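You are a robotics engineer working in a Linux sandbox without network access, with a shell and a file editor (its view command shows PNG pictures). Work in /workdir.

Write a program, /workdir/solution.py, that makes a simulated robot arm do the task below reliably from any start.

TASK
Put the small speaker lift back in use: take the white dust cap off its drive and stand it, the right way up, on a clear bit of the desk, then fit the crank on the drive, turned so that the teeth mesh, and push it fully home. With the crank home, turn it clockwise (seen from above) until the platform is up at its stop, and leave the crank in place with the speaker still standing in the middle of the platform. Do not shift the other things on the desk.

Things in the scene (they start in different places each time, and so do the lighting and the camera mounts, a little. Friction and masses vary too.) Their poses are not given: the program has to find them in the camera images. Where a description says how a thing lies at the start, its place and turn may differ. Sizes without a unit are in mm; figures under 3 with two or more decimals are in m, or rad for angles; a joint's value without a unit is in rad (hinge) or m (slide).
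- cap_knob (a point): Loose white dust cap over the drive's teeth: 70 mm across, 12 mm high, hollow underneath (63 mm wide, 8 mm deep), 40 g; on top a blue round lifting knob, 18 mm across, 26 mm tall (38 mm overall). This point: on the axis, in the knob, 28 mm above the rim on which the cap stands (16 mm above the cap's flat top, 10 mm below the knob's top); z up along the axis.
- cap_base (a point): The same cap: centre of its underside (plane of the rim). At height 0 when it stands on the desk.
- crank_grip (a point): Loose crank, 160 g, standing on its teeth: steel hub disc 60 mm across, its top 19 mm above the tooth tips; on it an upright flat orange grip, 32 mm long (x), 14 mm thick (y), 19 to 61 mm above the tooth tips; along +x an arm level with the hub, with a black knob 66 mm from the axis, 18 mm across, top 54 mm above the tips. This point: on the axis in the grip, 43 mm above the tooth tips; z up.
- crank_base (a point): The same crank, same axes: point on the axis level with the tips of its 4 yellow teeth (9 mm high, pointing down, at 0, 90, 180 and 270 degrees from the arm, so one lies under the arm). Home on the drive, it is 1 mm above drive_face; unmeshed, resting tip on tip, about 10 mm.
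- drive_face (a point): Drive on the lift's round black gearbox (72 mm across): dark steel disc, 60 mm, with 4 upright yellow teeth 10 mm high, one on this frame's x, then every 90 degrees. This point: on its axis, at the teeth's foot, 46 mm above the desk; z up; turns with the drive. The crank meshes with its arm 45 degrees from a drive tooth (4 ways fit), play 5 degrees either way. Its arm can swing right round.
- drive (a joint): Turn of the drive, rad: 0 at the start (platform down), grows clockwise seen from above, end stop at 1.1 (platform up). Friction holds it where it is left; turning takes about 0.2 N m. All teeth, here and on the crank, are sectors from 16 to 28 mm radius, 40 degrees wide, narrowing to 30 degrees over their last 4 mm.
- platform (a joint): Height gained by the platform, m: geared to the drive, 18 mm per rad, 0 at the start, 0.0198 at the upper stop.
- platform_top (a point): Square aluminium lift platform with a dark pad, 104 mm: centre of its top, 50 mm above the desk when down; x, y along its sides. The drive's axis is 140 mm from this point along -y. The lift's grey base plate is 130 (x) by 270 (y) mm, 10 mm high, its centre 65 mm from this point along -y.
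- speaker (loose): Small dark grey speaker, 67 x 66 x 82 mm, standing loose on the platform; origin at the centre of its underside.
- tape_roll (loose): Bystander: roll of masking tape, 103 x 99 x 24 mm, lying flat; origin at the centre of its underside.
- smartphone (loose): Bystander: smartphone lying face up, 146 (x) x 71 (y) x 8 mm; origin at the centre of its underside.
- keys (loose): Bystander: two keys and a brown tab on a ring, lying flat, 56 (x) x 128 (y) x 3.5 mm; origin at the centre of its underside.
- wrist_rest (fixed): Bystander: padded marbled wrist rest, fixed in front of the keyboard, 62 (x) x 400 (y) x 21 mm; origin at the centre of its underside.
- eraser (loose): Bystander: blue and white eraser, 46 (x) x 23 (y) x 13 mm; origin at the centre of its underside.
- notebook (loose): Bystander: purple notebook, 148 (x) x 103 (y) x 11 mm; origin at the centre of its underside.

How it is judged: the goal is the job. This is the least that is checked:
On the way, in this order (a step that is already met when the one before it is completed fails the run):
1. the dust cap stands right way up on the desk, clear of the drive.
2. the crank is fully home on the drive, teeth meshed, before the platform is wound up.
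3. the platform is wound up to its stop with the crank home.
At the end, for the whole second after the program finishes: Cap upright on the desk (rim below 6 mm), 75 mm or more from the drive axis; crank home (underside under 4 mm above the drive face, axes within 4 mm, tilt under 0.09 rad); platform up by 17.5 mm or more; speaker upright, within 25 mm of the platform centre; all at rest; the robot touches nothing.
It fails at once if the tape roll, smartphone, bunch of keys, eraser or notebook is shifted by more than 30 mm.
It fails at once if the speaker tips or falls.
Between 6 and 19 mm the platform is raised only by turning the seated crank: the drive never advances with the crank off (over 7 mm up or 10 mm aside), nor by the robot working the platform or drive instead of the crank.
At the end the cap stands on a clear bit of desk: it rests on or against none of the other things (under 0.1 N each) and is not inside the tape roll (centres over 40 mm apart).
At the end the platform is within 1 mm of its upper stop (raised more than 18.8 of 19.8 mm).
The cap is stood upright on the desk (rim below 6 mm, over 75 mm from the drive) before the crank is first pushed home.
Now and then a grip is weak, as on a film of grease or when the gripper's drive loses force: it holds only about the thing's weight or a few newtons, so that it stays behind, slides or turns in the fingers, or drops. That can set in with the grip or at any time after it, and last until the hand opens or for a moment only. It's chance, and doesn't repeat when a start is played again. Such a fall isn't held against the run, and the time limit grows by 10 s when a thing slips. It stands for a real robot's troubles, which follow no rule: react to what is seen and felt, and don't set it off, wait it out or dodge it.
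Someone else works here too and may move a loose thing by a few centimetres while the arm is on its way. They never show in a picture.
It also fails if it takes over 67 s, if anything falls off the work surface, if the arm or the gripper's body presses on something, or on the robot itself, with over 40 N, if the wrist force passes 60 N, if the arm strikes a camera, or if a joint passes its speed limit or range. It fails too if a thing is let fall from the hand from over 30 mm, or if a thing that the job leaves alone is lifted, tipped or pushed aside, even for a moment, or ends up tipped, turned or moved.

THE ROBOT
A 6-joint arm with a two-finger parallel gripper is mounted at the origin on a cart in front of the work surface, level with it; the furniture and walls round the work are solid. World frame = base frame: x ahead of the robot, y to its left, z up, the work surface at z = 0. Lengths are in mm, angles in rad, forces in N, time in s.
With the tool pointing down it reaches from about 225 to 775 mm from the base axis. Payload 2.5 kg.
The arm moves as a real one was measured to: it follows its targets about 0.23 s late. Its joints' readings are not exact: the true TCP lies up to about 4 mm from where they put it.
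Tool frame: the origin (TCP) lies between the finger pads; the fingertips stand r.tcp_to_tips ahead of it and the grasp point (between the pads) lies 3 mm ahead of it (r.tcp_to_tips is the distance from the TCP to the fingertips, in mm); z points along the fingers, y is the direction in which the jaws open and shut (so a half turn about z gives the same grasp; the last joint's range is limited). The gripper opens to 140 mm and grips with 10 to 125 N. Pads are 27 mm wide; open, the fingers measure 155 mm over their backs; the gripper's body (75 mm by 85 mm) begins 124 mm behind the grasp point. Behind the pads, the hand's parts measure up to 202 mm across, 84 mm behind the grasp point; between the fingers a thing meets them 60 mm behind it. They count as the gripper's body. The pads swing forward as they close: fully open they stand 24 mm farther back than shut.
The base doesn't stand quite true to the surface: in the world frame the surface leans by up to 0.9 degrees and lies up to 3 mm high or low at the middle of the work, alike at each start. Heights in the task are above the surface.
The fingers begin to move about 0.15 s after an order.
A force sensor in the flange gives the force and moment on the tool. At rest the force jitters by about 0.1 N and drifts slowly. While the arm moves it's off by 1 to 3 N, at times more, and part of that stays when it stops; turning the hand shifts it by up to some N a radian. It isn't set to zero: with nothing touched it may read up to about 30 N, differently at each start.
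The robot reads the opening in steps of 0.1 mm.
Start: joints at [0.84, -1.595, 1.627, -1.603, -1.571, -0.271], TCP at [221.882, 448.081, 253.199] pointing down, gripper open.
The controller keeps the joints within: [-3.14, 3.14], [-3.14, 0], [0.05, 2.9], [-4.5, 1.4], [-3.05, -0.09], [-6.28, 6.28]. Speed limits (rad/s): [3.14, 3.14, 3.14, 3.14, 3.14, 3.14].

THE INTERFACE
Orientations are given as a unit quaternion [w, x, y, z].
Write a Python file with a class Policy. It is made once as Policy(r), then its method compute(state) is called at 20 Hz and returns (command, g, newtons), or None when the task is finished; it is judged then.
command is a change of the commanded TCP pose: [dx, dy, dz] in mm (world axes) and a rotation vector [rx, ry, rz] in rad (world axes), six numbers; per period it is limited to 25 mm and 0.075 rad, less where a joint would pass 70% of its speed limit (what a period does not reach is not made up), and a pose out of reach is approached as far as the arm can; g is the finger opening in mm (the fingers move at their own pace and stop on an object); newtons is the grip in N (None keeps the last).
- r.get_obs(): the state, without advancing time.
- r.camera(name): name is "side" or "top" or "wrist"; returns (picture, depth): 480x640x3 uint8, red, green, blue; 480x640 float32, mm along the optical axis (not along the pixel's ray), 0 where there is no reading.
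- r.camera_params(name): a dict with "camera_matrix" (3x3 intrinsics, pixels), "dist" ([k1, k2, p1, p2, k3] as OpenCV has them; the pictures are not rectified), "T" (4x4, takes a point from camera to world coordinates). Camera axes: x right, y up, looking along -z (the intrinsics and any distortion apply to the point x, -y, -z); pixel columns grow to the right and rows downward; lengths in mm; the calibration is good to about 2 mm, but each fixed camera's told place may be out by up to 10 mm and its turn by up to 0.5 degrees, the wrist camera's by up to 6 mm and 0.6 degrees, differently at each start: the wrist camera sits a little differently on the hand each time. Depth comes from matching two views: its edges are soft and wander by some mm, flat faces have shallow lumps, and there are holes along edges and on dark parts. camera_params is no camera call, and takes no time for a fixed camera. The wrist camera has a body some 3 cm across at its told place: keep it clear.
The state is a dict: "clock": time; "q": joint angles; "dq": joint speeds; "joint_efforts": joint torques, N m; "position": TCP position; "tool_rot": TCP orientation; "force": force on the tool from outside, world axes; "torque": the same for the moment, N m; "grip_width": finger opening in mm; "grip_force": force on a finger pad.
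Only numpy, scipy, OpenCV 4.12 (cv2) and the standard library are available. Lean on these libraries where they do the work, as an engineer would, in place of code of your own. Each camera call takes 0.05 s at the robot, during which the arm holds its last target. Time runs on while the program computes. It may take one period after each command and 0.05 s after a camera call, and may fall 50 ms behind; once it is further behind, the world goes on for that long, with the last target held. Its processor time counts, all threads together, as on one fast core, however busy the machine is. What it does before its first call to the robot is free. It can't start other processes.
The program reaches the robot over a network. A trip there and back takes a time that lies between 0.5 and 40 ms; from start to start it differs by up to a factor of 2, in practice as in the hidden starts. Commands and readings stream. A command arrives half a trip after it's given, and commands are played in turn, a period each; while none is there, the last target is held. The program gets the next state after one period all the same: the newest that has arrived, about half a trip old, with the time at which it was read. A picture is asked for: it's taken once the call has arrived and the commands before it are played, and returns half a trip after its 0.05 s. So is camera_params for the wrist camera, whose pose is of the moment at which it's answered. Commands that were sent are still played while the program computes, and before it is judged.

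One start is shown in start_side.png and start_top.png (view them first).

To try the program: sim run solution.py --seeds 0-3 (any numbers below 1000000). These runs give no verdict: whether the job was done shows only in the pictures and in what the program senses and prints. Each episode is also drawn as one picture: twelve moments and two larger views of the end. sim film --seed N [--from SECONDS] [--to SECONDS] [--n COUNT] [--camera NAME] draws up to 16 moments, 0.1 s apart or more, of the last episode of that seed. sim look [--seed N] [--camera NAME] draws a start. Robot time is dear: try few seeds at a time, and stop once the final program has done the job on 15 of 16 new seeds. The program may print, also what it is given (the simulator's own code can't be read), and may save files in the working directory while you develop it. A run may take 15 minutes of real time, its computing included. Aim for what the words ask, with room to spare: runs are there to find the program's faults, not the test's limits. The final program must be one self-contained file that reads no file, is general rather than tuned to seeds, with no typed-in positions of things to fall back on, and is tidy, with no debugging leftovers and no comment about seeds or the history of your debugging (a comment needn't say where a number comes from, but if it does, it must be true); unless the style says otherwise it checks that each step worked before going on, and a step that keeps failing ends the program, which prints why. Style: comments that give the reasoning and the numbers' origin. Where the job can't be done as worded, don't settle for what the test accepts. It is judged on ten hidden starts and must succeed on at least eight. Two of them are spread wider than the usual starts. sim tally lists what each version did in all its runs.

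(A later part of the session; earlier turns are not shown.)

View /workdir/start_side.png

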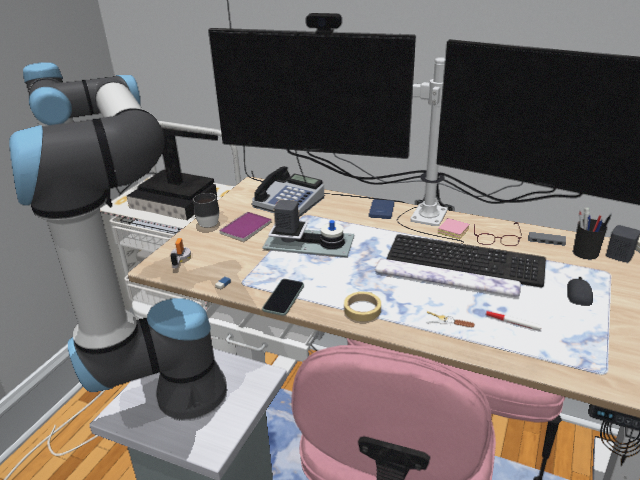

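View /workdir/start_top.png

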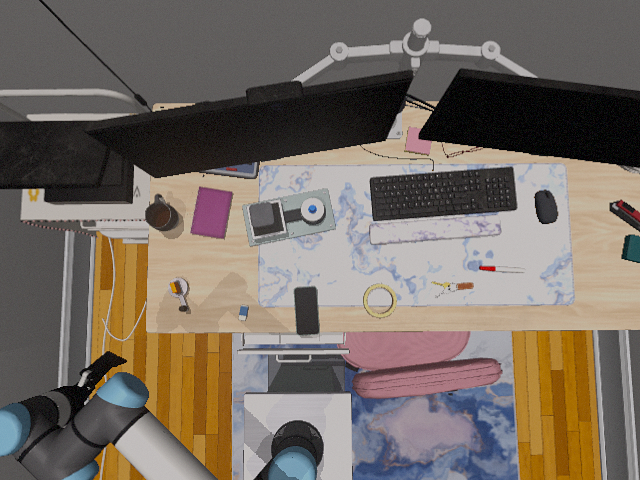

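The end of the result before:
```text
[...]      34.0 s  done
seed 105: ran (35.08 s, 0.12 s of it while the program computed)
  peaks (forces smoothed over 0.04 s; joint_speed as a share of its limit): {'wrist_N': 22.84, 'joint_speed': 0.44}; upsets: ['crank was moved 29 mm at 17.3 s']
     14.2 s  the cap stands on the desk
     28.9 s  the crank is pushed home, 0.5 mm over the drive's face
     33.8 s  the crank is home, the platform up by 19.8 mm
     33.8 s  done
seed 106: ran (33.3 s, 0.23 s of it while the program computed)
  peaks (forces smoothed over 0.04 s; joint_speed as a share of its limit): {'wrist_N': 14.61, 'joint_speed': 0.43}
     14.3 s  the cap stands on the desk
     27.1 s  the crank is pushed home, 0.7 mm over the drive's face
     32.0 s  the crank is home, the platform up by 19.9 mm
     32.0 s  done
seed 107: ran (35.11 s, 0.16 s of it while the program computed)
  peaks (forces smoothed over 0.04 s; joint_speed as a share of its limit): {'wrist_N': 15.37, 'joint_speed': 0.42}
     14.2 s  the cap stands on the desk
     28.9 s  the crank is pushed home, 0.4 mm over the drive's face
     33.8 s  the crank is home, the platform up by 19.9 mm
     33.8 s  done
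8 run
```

```bash
cd /workdir; sim run solution.py --seeds 108-115 | grep -v -E "drawn|printed"; python3 -c "
import cv2,numpy as np,glob
I=[cv2.imread(sorted(glob.glob(f'pics/film_*_{s}.png'))[-1]) for s in range(100,116)]
J=[cv2.resize(np.hstack([i[675:,:600],i[750:1050,700:1100].repeat(3,0)[::2].repeat(3,1)[:,::2]]),None,fx=.8,fy=.8,interpolation=cv2.INTER_AREA) for i in I]
for k in (0,1): cv2.imwrite(f'e{k}.png',np.vstack([np.hstack(J[i:i+2]) for i in range(8*k,8*k+8,2)]))"
```

View /workdir/e0.png

View /workdir/e1.png

```text
seed 108: ran (34.22 s, 0.17 s of it while the program computed)
  peaks (forces smoothed over 0.04 s; joint_speed as a share of its limit): {'wrist_N': 15.77, 'joint_speed': 0.45}; upsets: ['crank was moved 27 mm at 2.6 s']
     14.0 s  the cap stands on the desk
     28.0 s  the crank is pushed home, 0.6 mm over the drive's face
     32.9 s  the crank is home, the platform up by 20.0 mm
     32.9 s  done
seed 109: ran (32.93 s, 0.22 s of it while the program computed)
  peaks (forces smoothed over 0.04 s; joint_speed as a share of its limit): {'wrist_N': 22.89, 'joint_speed': 0.44}
     14.1 s  the cap stands on the desk
     27.0 s  the crank is pushed home, 0.8 mm over the drive's face
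     31.6 s  the crank is home, the platform up by 20.2 mm
     31.6 s  done
seed 110: ran (33.62 s, 0.11 s of it while the program computed)
  peaks (forces smoothed over 0.04 s; joint_speed as a share of its limit): {'wrist_N': 23.3, 'joint_speed': 0.55}
     13.4 s  the cap stands on the desk
     27.4 s  the crank is pushed home, 0.4 mm over the drive's face
     32.3 s  the crank is home, the platform up by 20.4 mm
     32.3 s  done
seed 111: ran (36.93 s, 0.11 s of it while the program computed)
  peaks (forces smoothed over 0.04 s; joint_speed as a share of its limit): {'wrist_N': 18.9, 'joint_speed': 0.45}
     14.0 s  the cap stands on the desk
     30.6 s  the crank is pushed home, 0.8 mm over the drive's face
     35.6 s  the crank is home, the platform up by 19.8 mm
     35.6 s  done
seed 112: ran (34.04 s, 0.21 s of it while the program computed)
  peaks (forces smoothed over 0.04 s; joint_speed as a share of its limit): {'wrist_N': 22.58, 'joint_speed': 0.47}
     13.8 s  the cap stands on the desk
     28.0 s  the crank is pushed home, 0.5 mm over the drive's face
     32.7 s  the crank is home, the platform up by 20.3 mm
     32.7 s  done
seed 113: ran (32.95 s, 0.12 s of it while the program computed)
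  peaks (forces smoothed over 0.04 s; joint_speed as a share of its limit): {'wrist_N': 17.97, 'joint_speed': 0.45}
     14.2 s  the cap stands on the desk
     26.8 s  the crank is pushed home, 0.5 mm over the drive's face
     31.6 s  the crank is home, the platform up by 19.7 mm
     31.6 s  done
seed 114: ran (34.61 s, 0.19 s of it while the program computed)
  peaks (forces smoothed over 0.04 s; joint_speed as a share of its limit): {'wrist_N': 15.91, 'joint_speed': 0.42}
     14.3 s  the cap stands on the desk
     28.4 s  the crank is pushed home, 0.5 mm over the drive's face
     33.3 s  the crank is home, the platform up by 19.7 mm
     33.3 s  done
seed 115: ran (35.04 s, 0.14 s of it while the program computed)
  peaks (forces smoothed over 0.04 s; joint_speed as a share of its limit): {'wrist_N': 15.86, 'joint_speed': 0.46}
     13.7 s  the cap stands on the desk
     28.9 s  the crank is pushed home, 0.9 mm over the drive's face
     33.7 s  the crank is home, the platform up by 19.8 mm
     33.7 s  done
8 run
```

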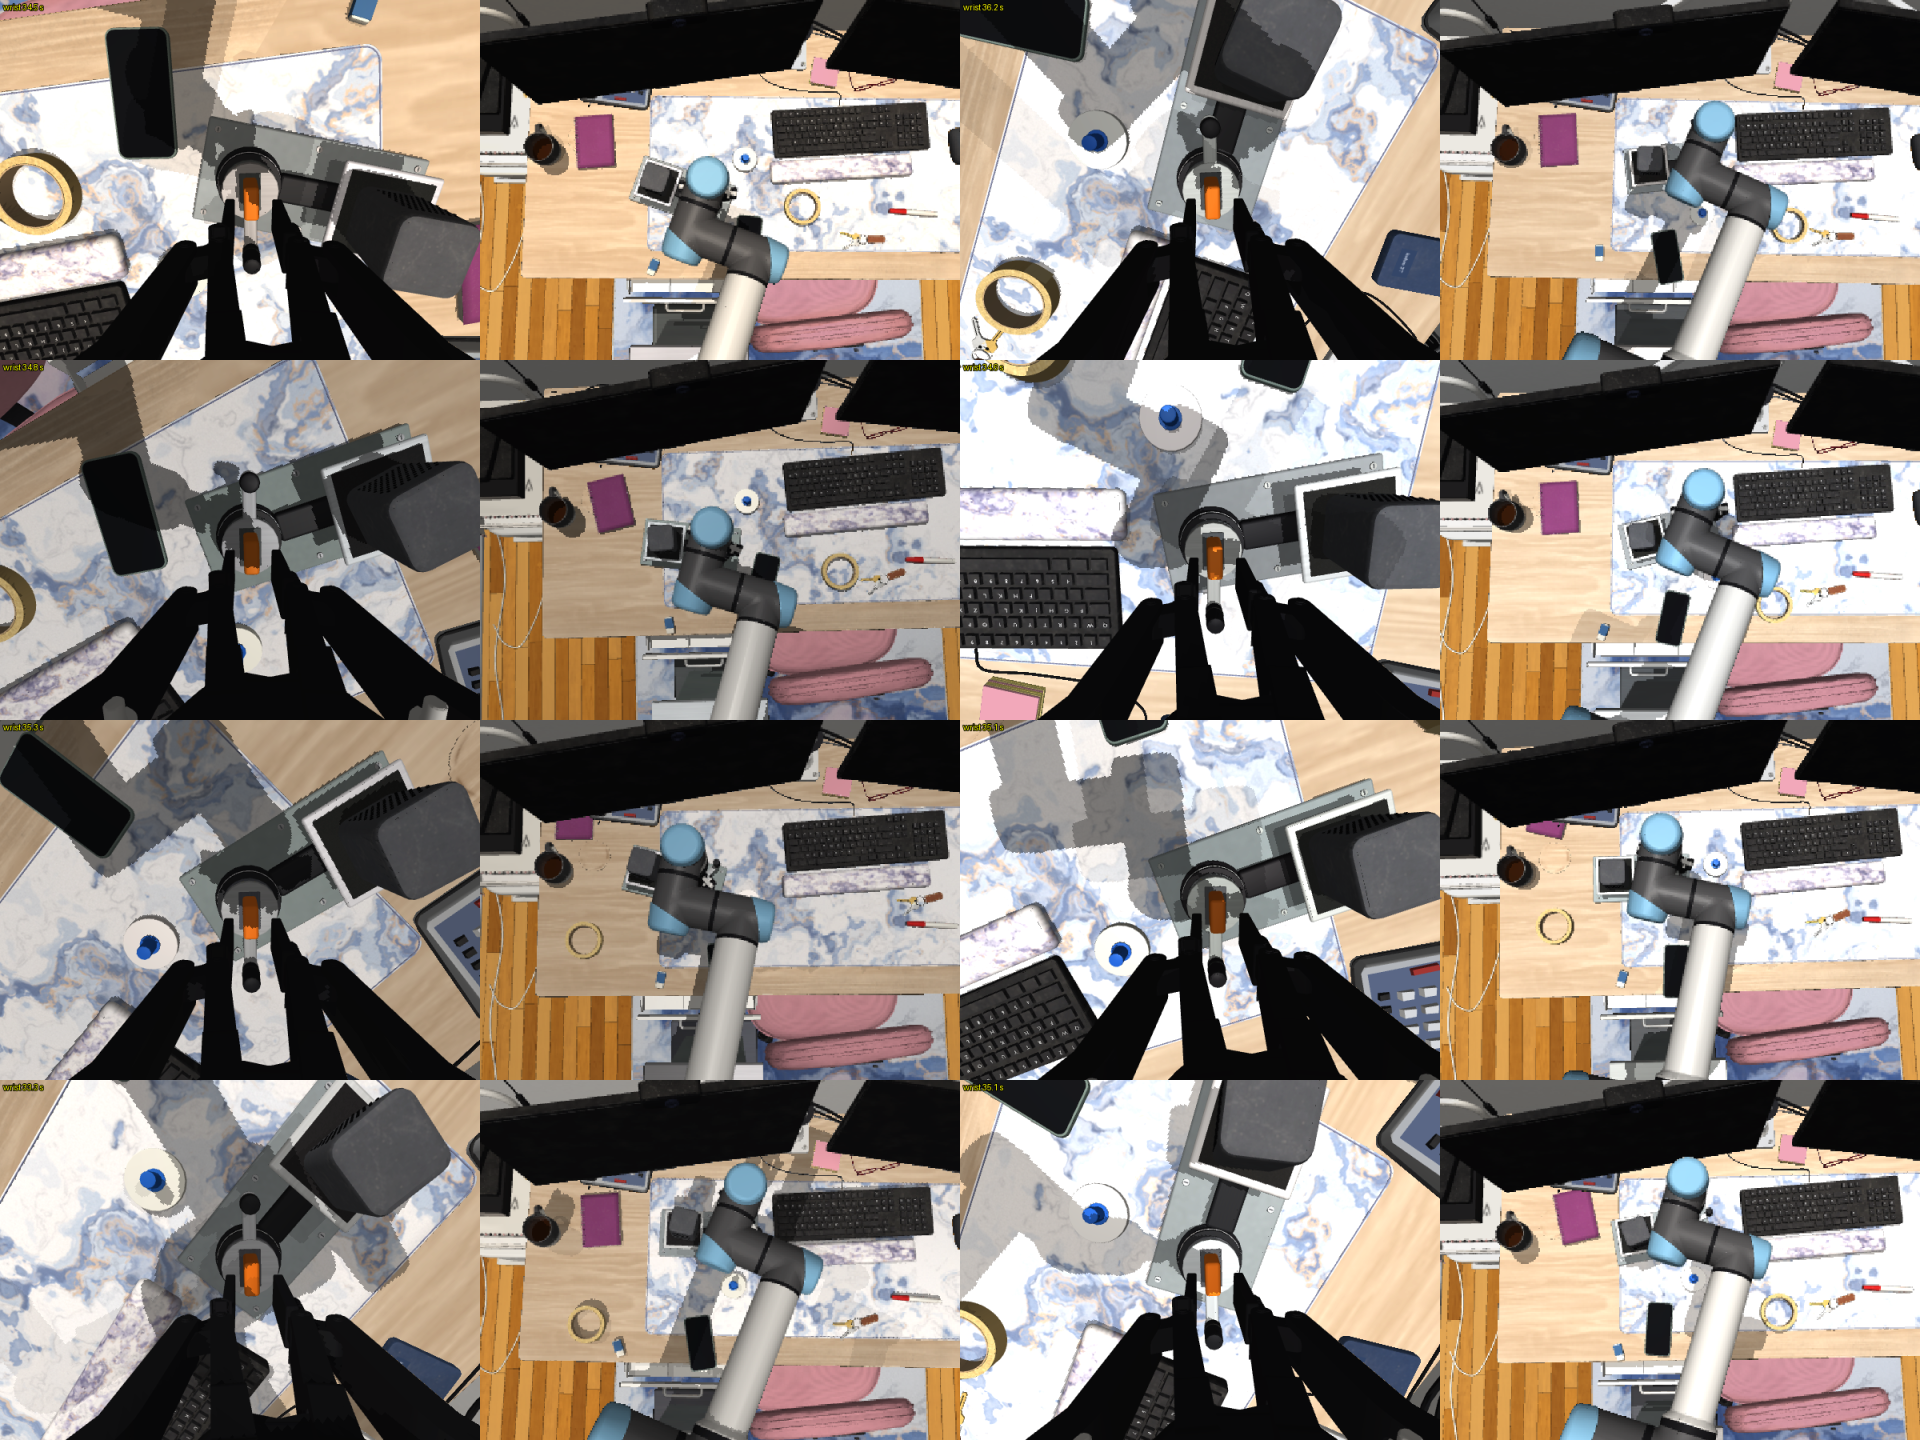

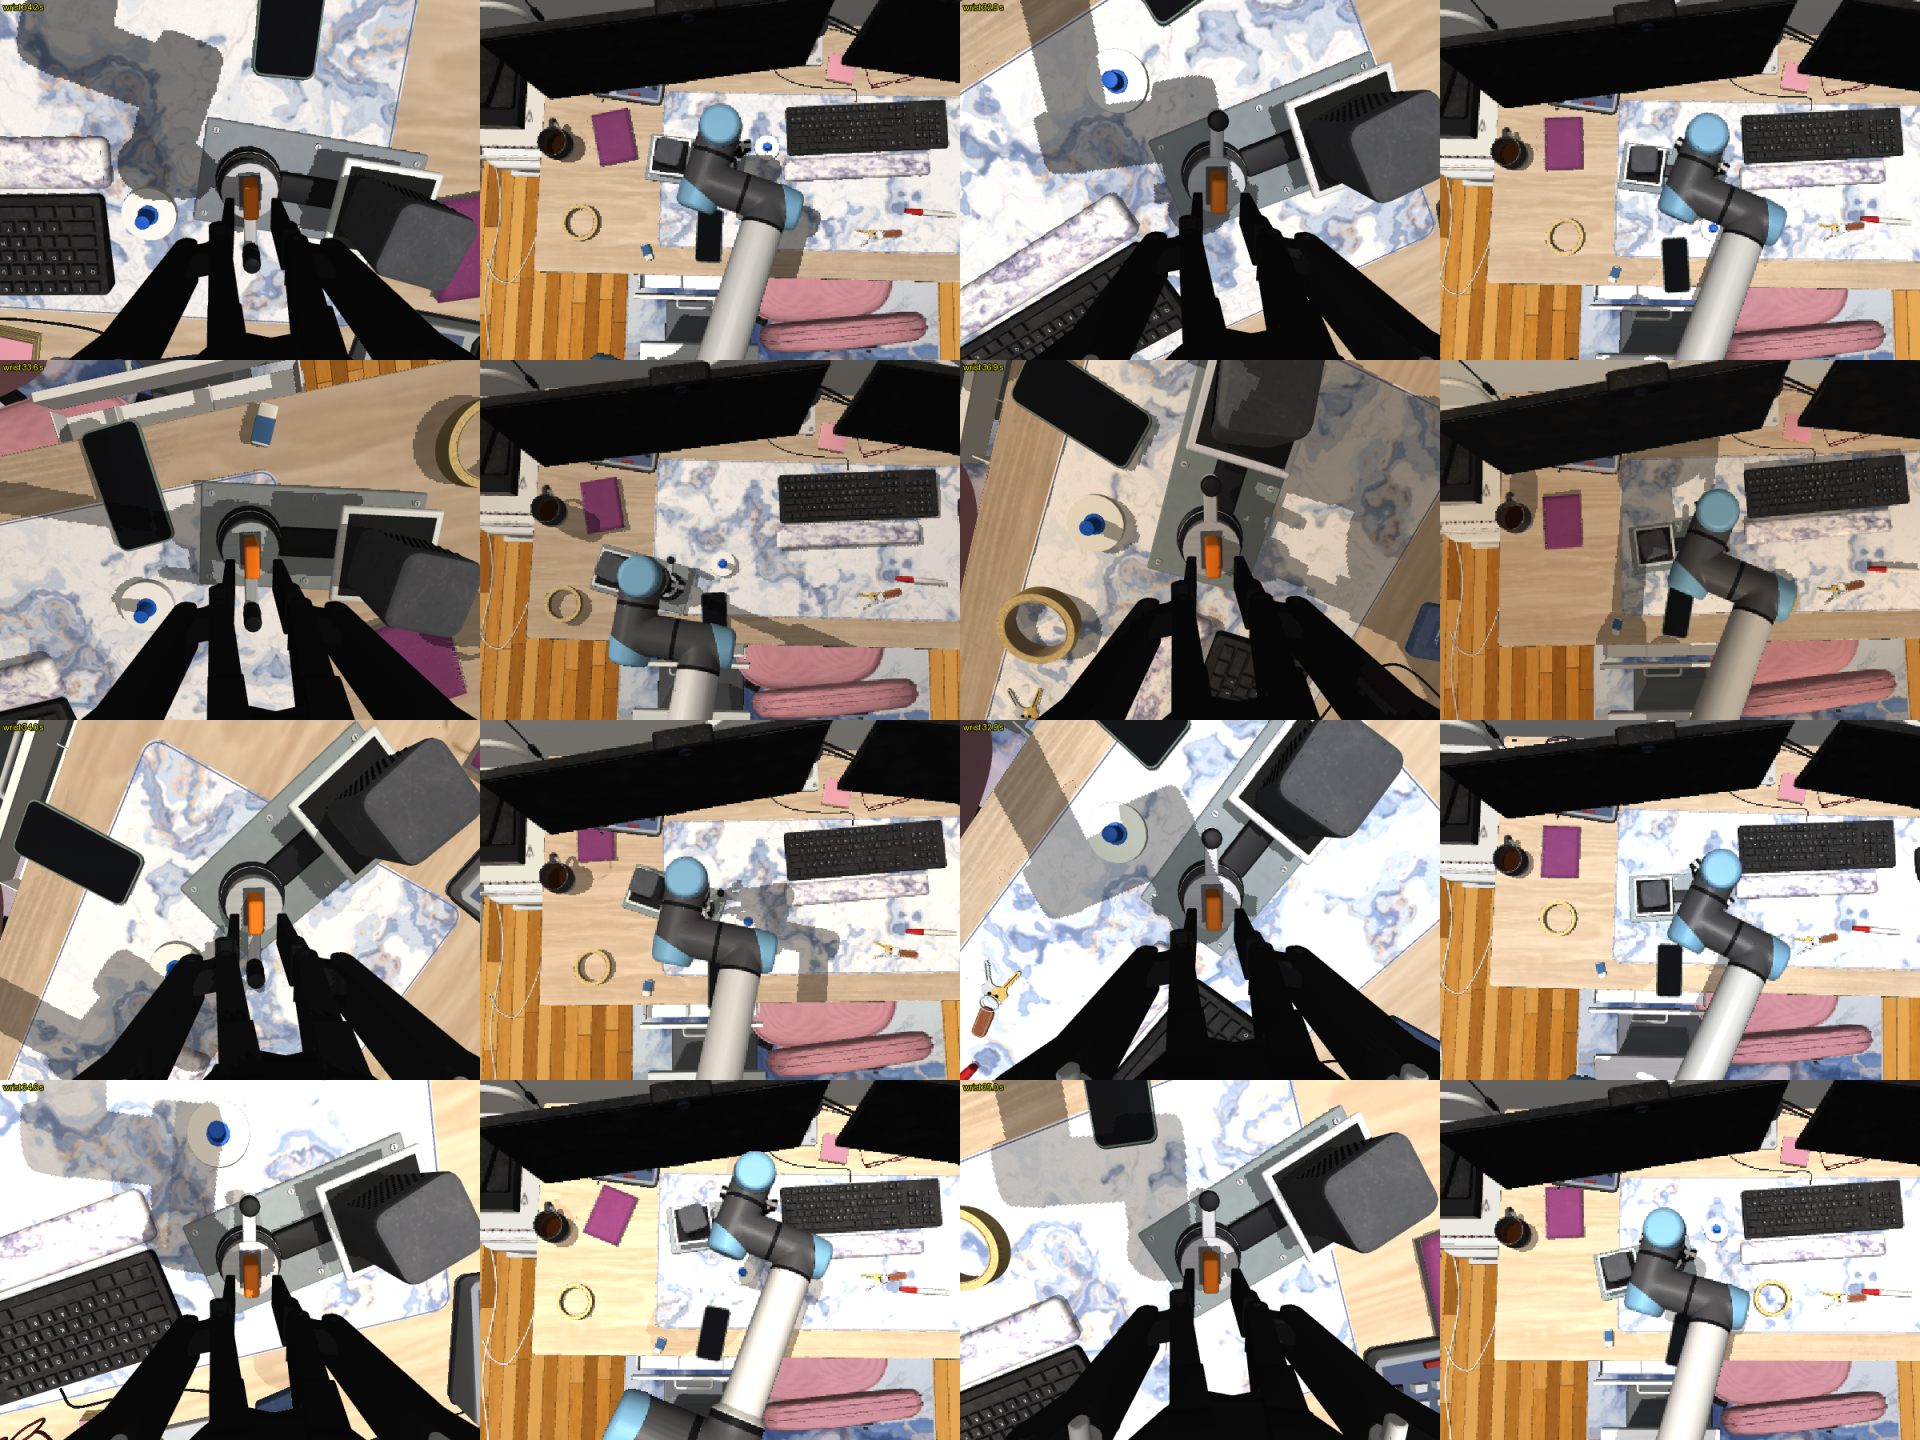

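```bash
cd /workdir; sim tally | tail -30; for s in $(seq 100 115); do sim film --seed $s --camera top --n 2 | grep -o '/workdir.*png'; done > fl; python3 -c "
import cv2,numpy as np
D=[]
for f in open('fl').read().split():
    i=cv2.imread(f);h,w=i.shape[:2];a,b=i[:,:w//2],i[:,w//2:]
    H,W=a.shape[:2];d=np.clip(128+(b.astype(int)-a),0,255).astype(np.uint8)
    D.append(cv2.resize(d[int(H*.3):int(H*.73),int(W*.2):int(W*.8)],(480,258)))
print(i.shape);cv2.imwrite('m.png',np.vstack([np.hstack(D[k:k+4]) for k in range(0,16,4)]))"
```

View /workdir/m.png

```text
versions 1-6: 23 runs
version 7, dev.py: 3 runs, on seeds 40-42; peak wrist force 19 N, highest fall 37 mm, largest shift of a thing to be left alone 0 mm
version 8, devA.py: 2 runs, on seeds 44-45; peak wrist force 16 N, highest fall 39 mm, largest shift of a thing to be left alone 0 mm
version 9, devB.py: 2 runs, on seeds 46-47; peak wrist force 17 N, highest fall 4 mm, largest shift of a thing to be left alone 0 mm
version 10, devC.py: 1 runs, on seeds 48; peak wrist force 19 N, highest fall 8 mm, largest shift of a thing to be left alone 0 mm
version 11, devD.py: 1 runs, on seeds 49; peak wrist force 16 N, highest fall 0 mm, largest shift of a thing to be left alone 0 mm
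version 12, devD.py: 1 runs, on seeds 49; peak wrist force 21 N, highest fall 0 mm, largest shift of a thing to be left alone 0 mm
version 13, devB.py: 2 runs, on seeds 50-51; peak wrist force 17 N, highest fall 3 mm, largest shift of a thing to be left alone 0 mm
version 14, devA.py: 2 runs, on seeds 52-53; peak wrist force 18 N, highest fall 8 mm, largest shift of a thing to be left alone 0 mm
version 15, dev0.py: 1 runs, on seeds 51; peak wrist force 15 N, highest fall 0 mm, largest shift of a thing to be left alone 0 mm
version 16, devA.py: 1 runs, on seeds 53; peak wrist force 18 N, highest fall 7 mm, largest shift of a thing to be left alone 0 mm
version 17, dev.py: 8 runs, on seeds 60-67; peak wrist force 20 N, highest fall 0 mm, largest shift of a thing to be left alone 0 mm
version 18, solution.py as it stands: 16 runs, on seeds 100-115; peak wrist force 23 N, highest fall 0 mm, largest shift of a thing to be left alone 0 mm
(450, 1200, 3)
```

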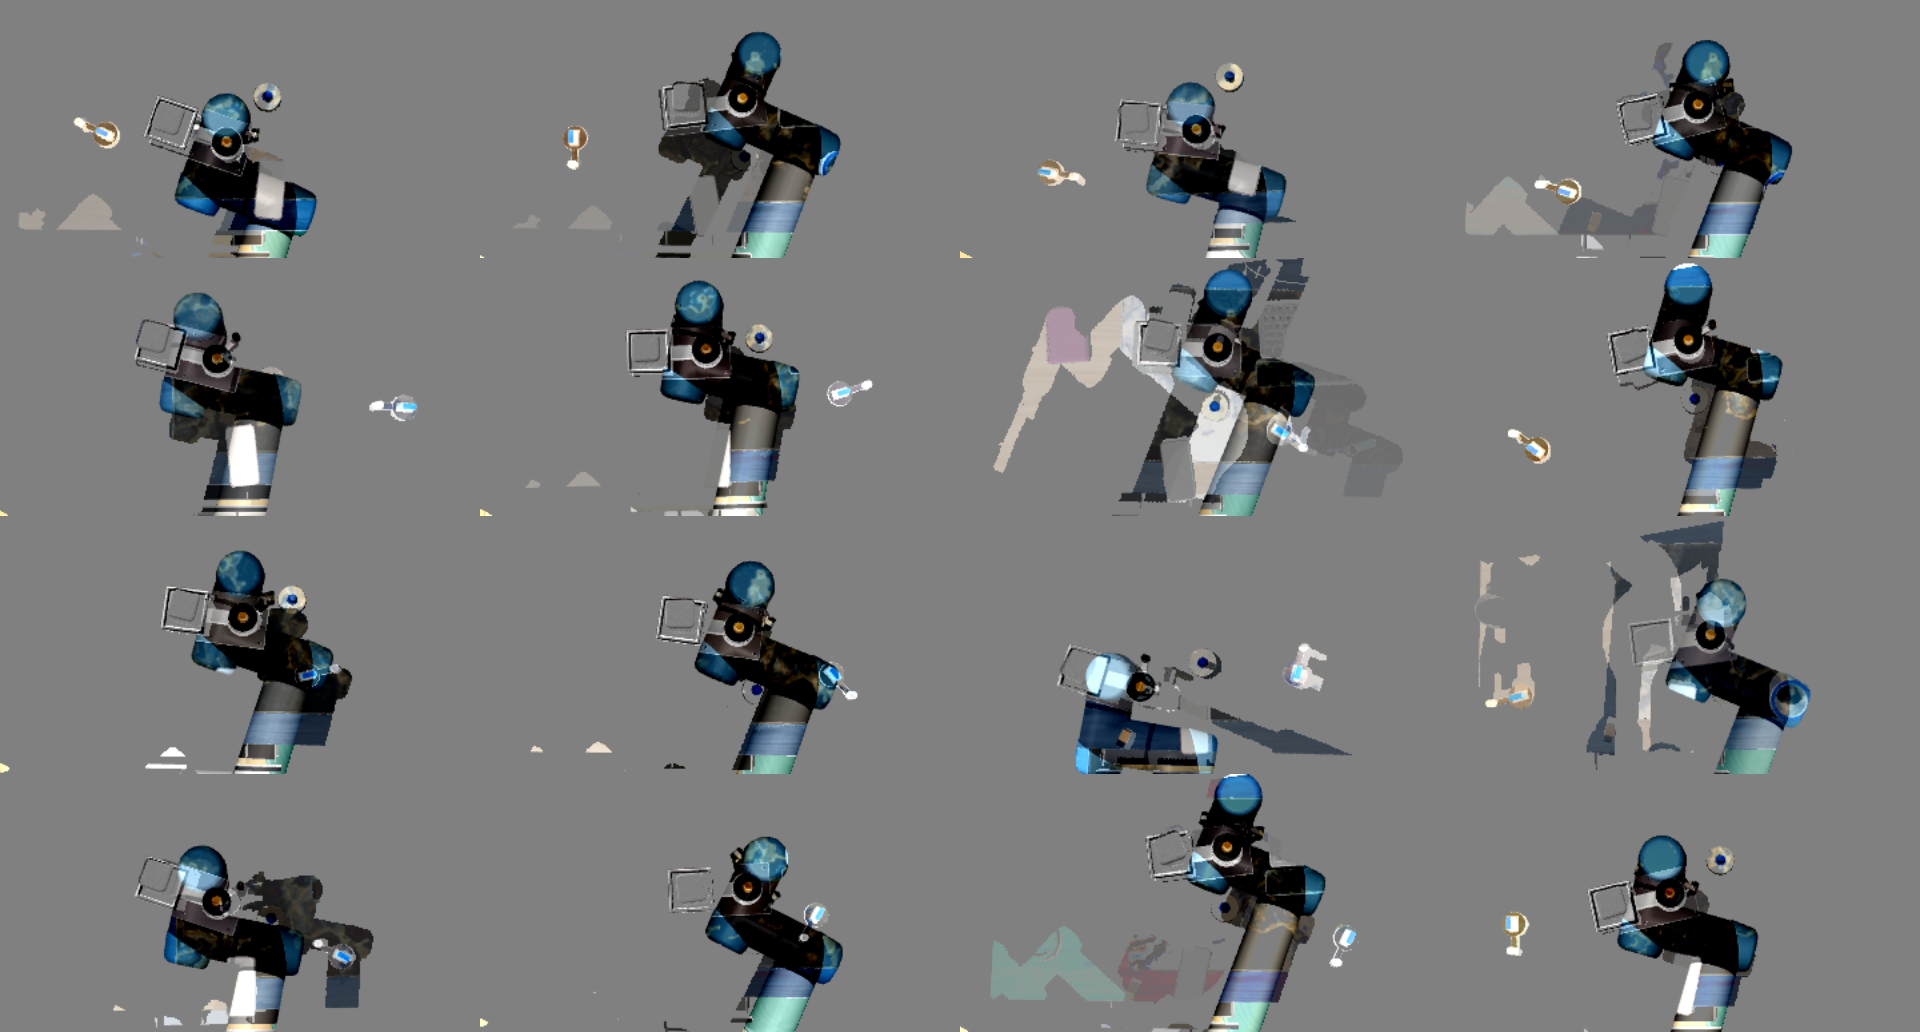

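```bash
cd /workdir; rm -rf d __pycache__ dev*.py probe.py mkdev.py i1.py i2.py inj.py t1.py t2.py t3.py tr.py lc.py mp.py rp.py u.py m.png m2.png e0.png e1.png lk fl; ls; sim tally solution.py | tail -2
```

```text
pics
solution.py
start_side.png
start_top.png
version 17, dev.py: 8 runs, on seeds 60-67; peak wrist force 20 N, highest fall 0 mm, largest shift of a thing to be left alone 0 mm
version 18, solution.py as it stands: 16 runs, on seeds 100-115; peak wrist force 23 N, highest fall 0 mm, largest shift of a thing to be left alone 0 mm
```

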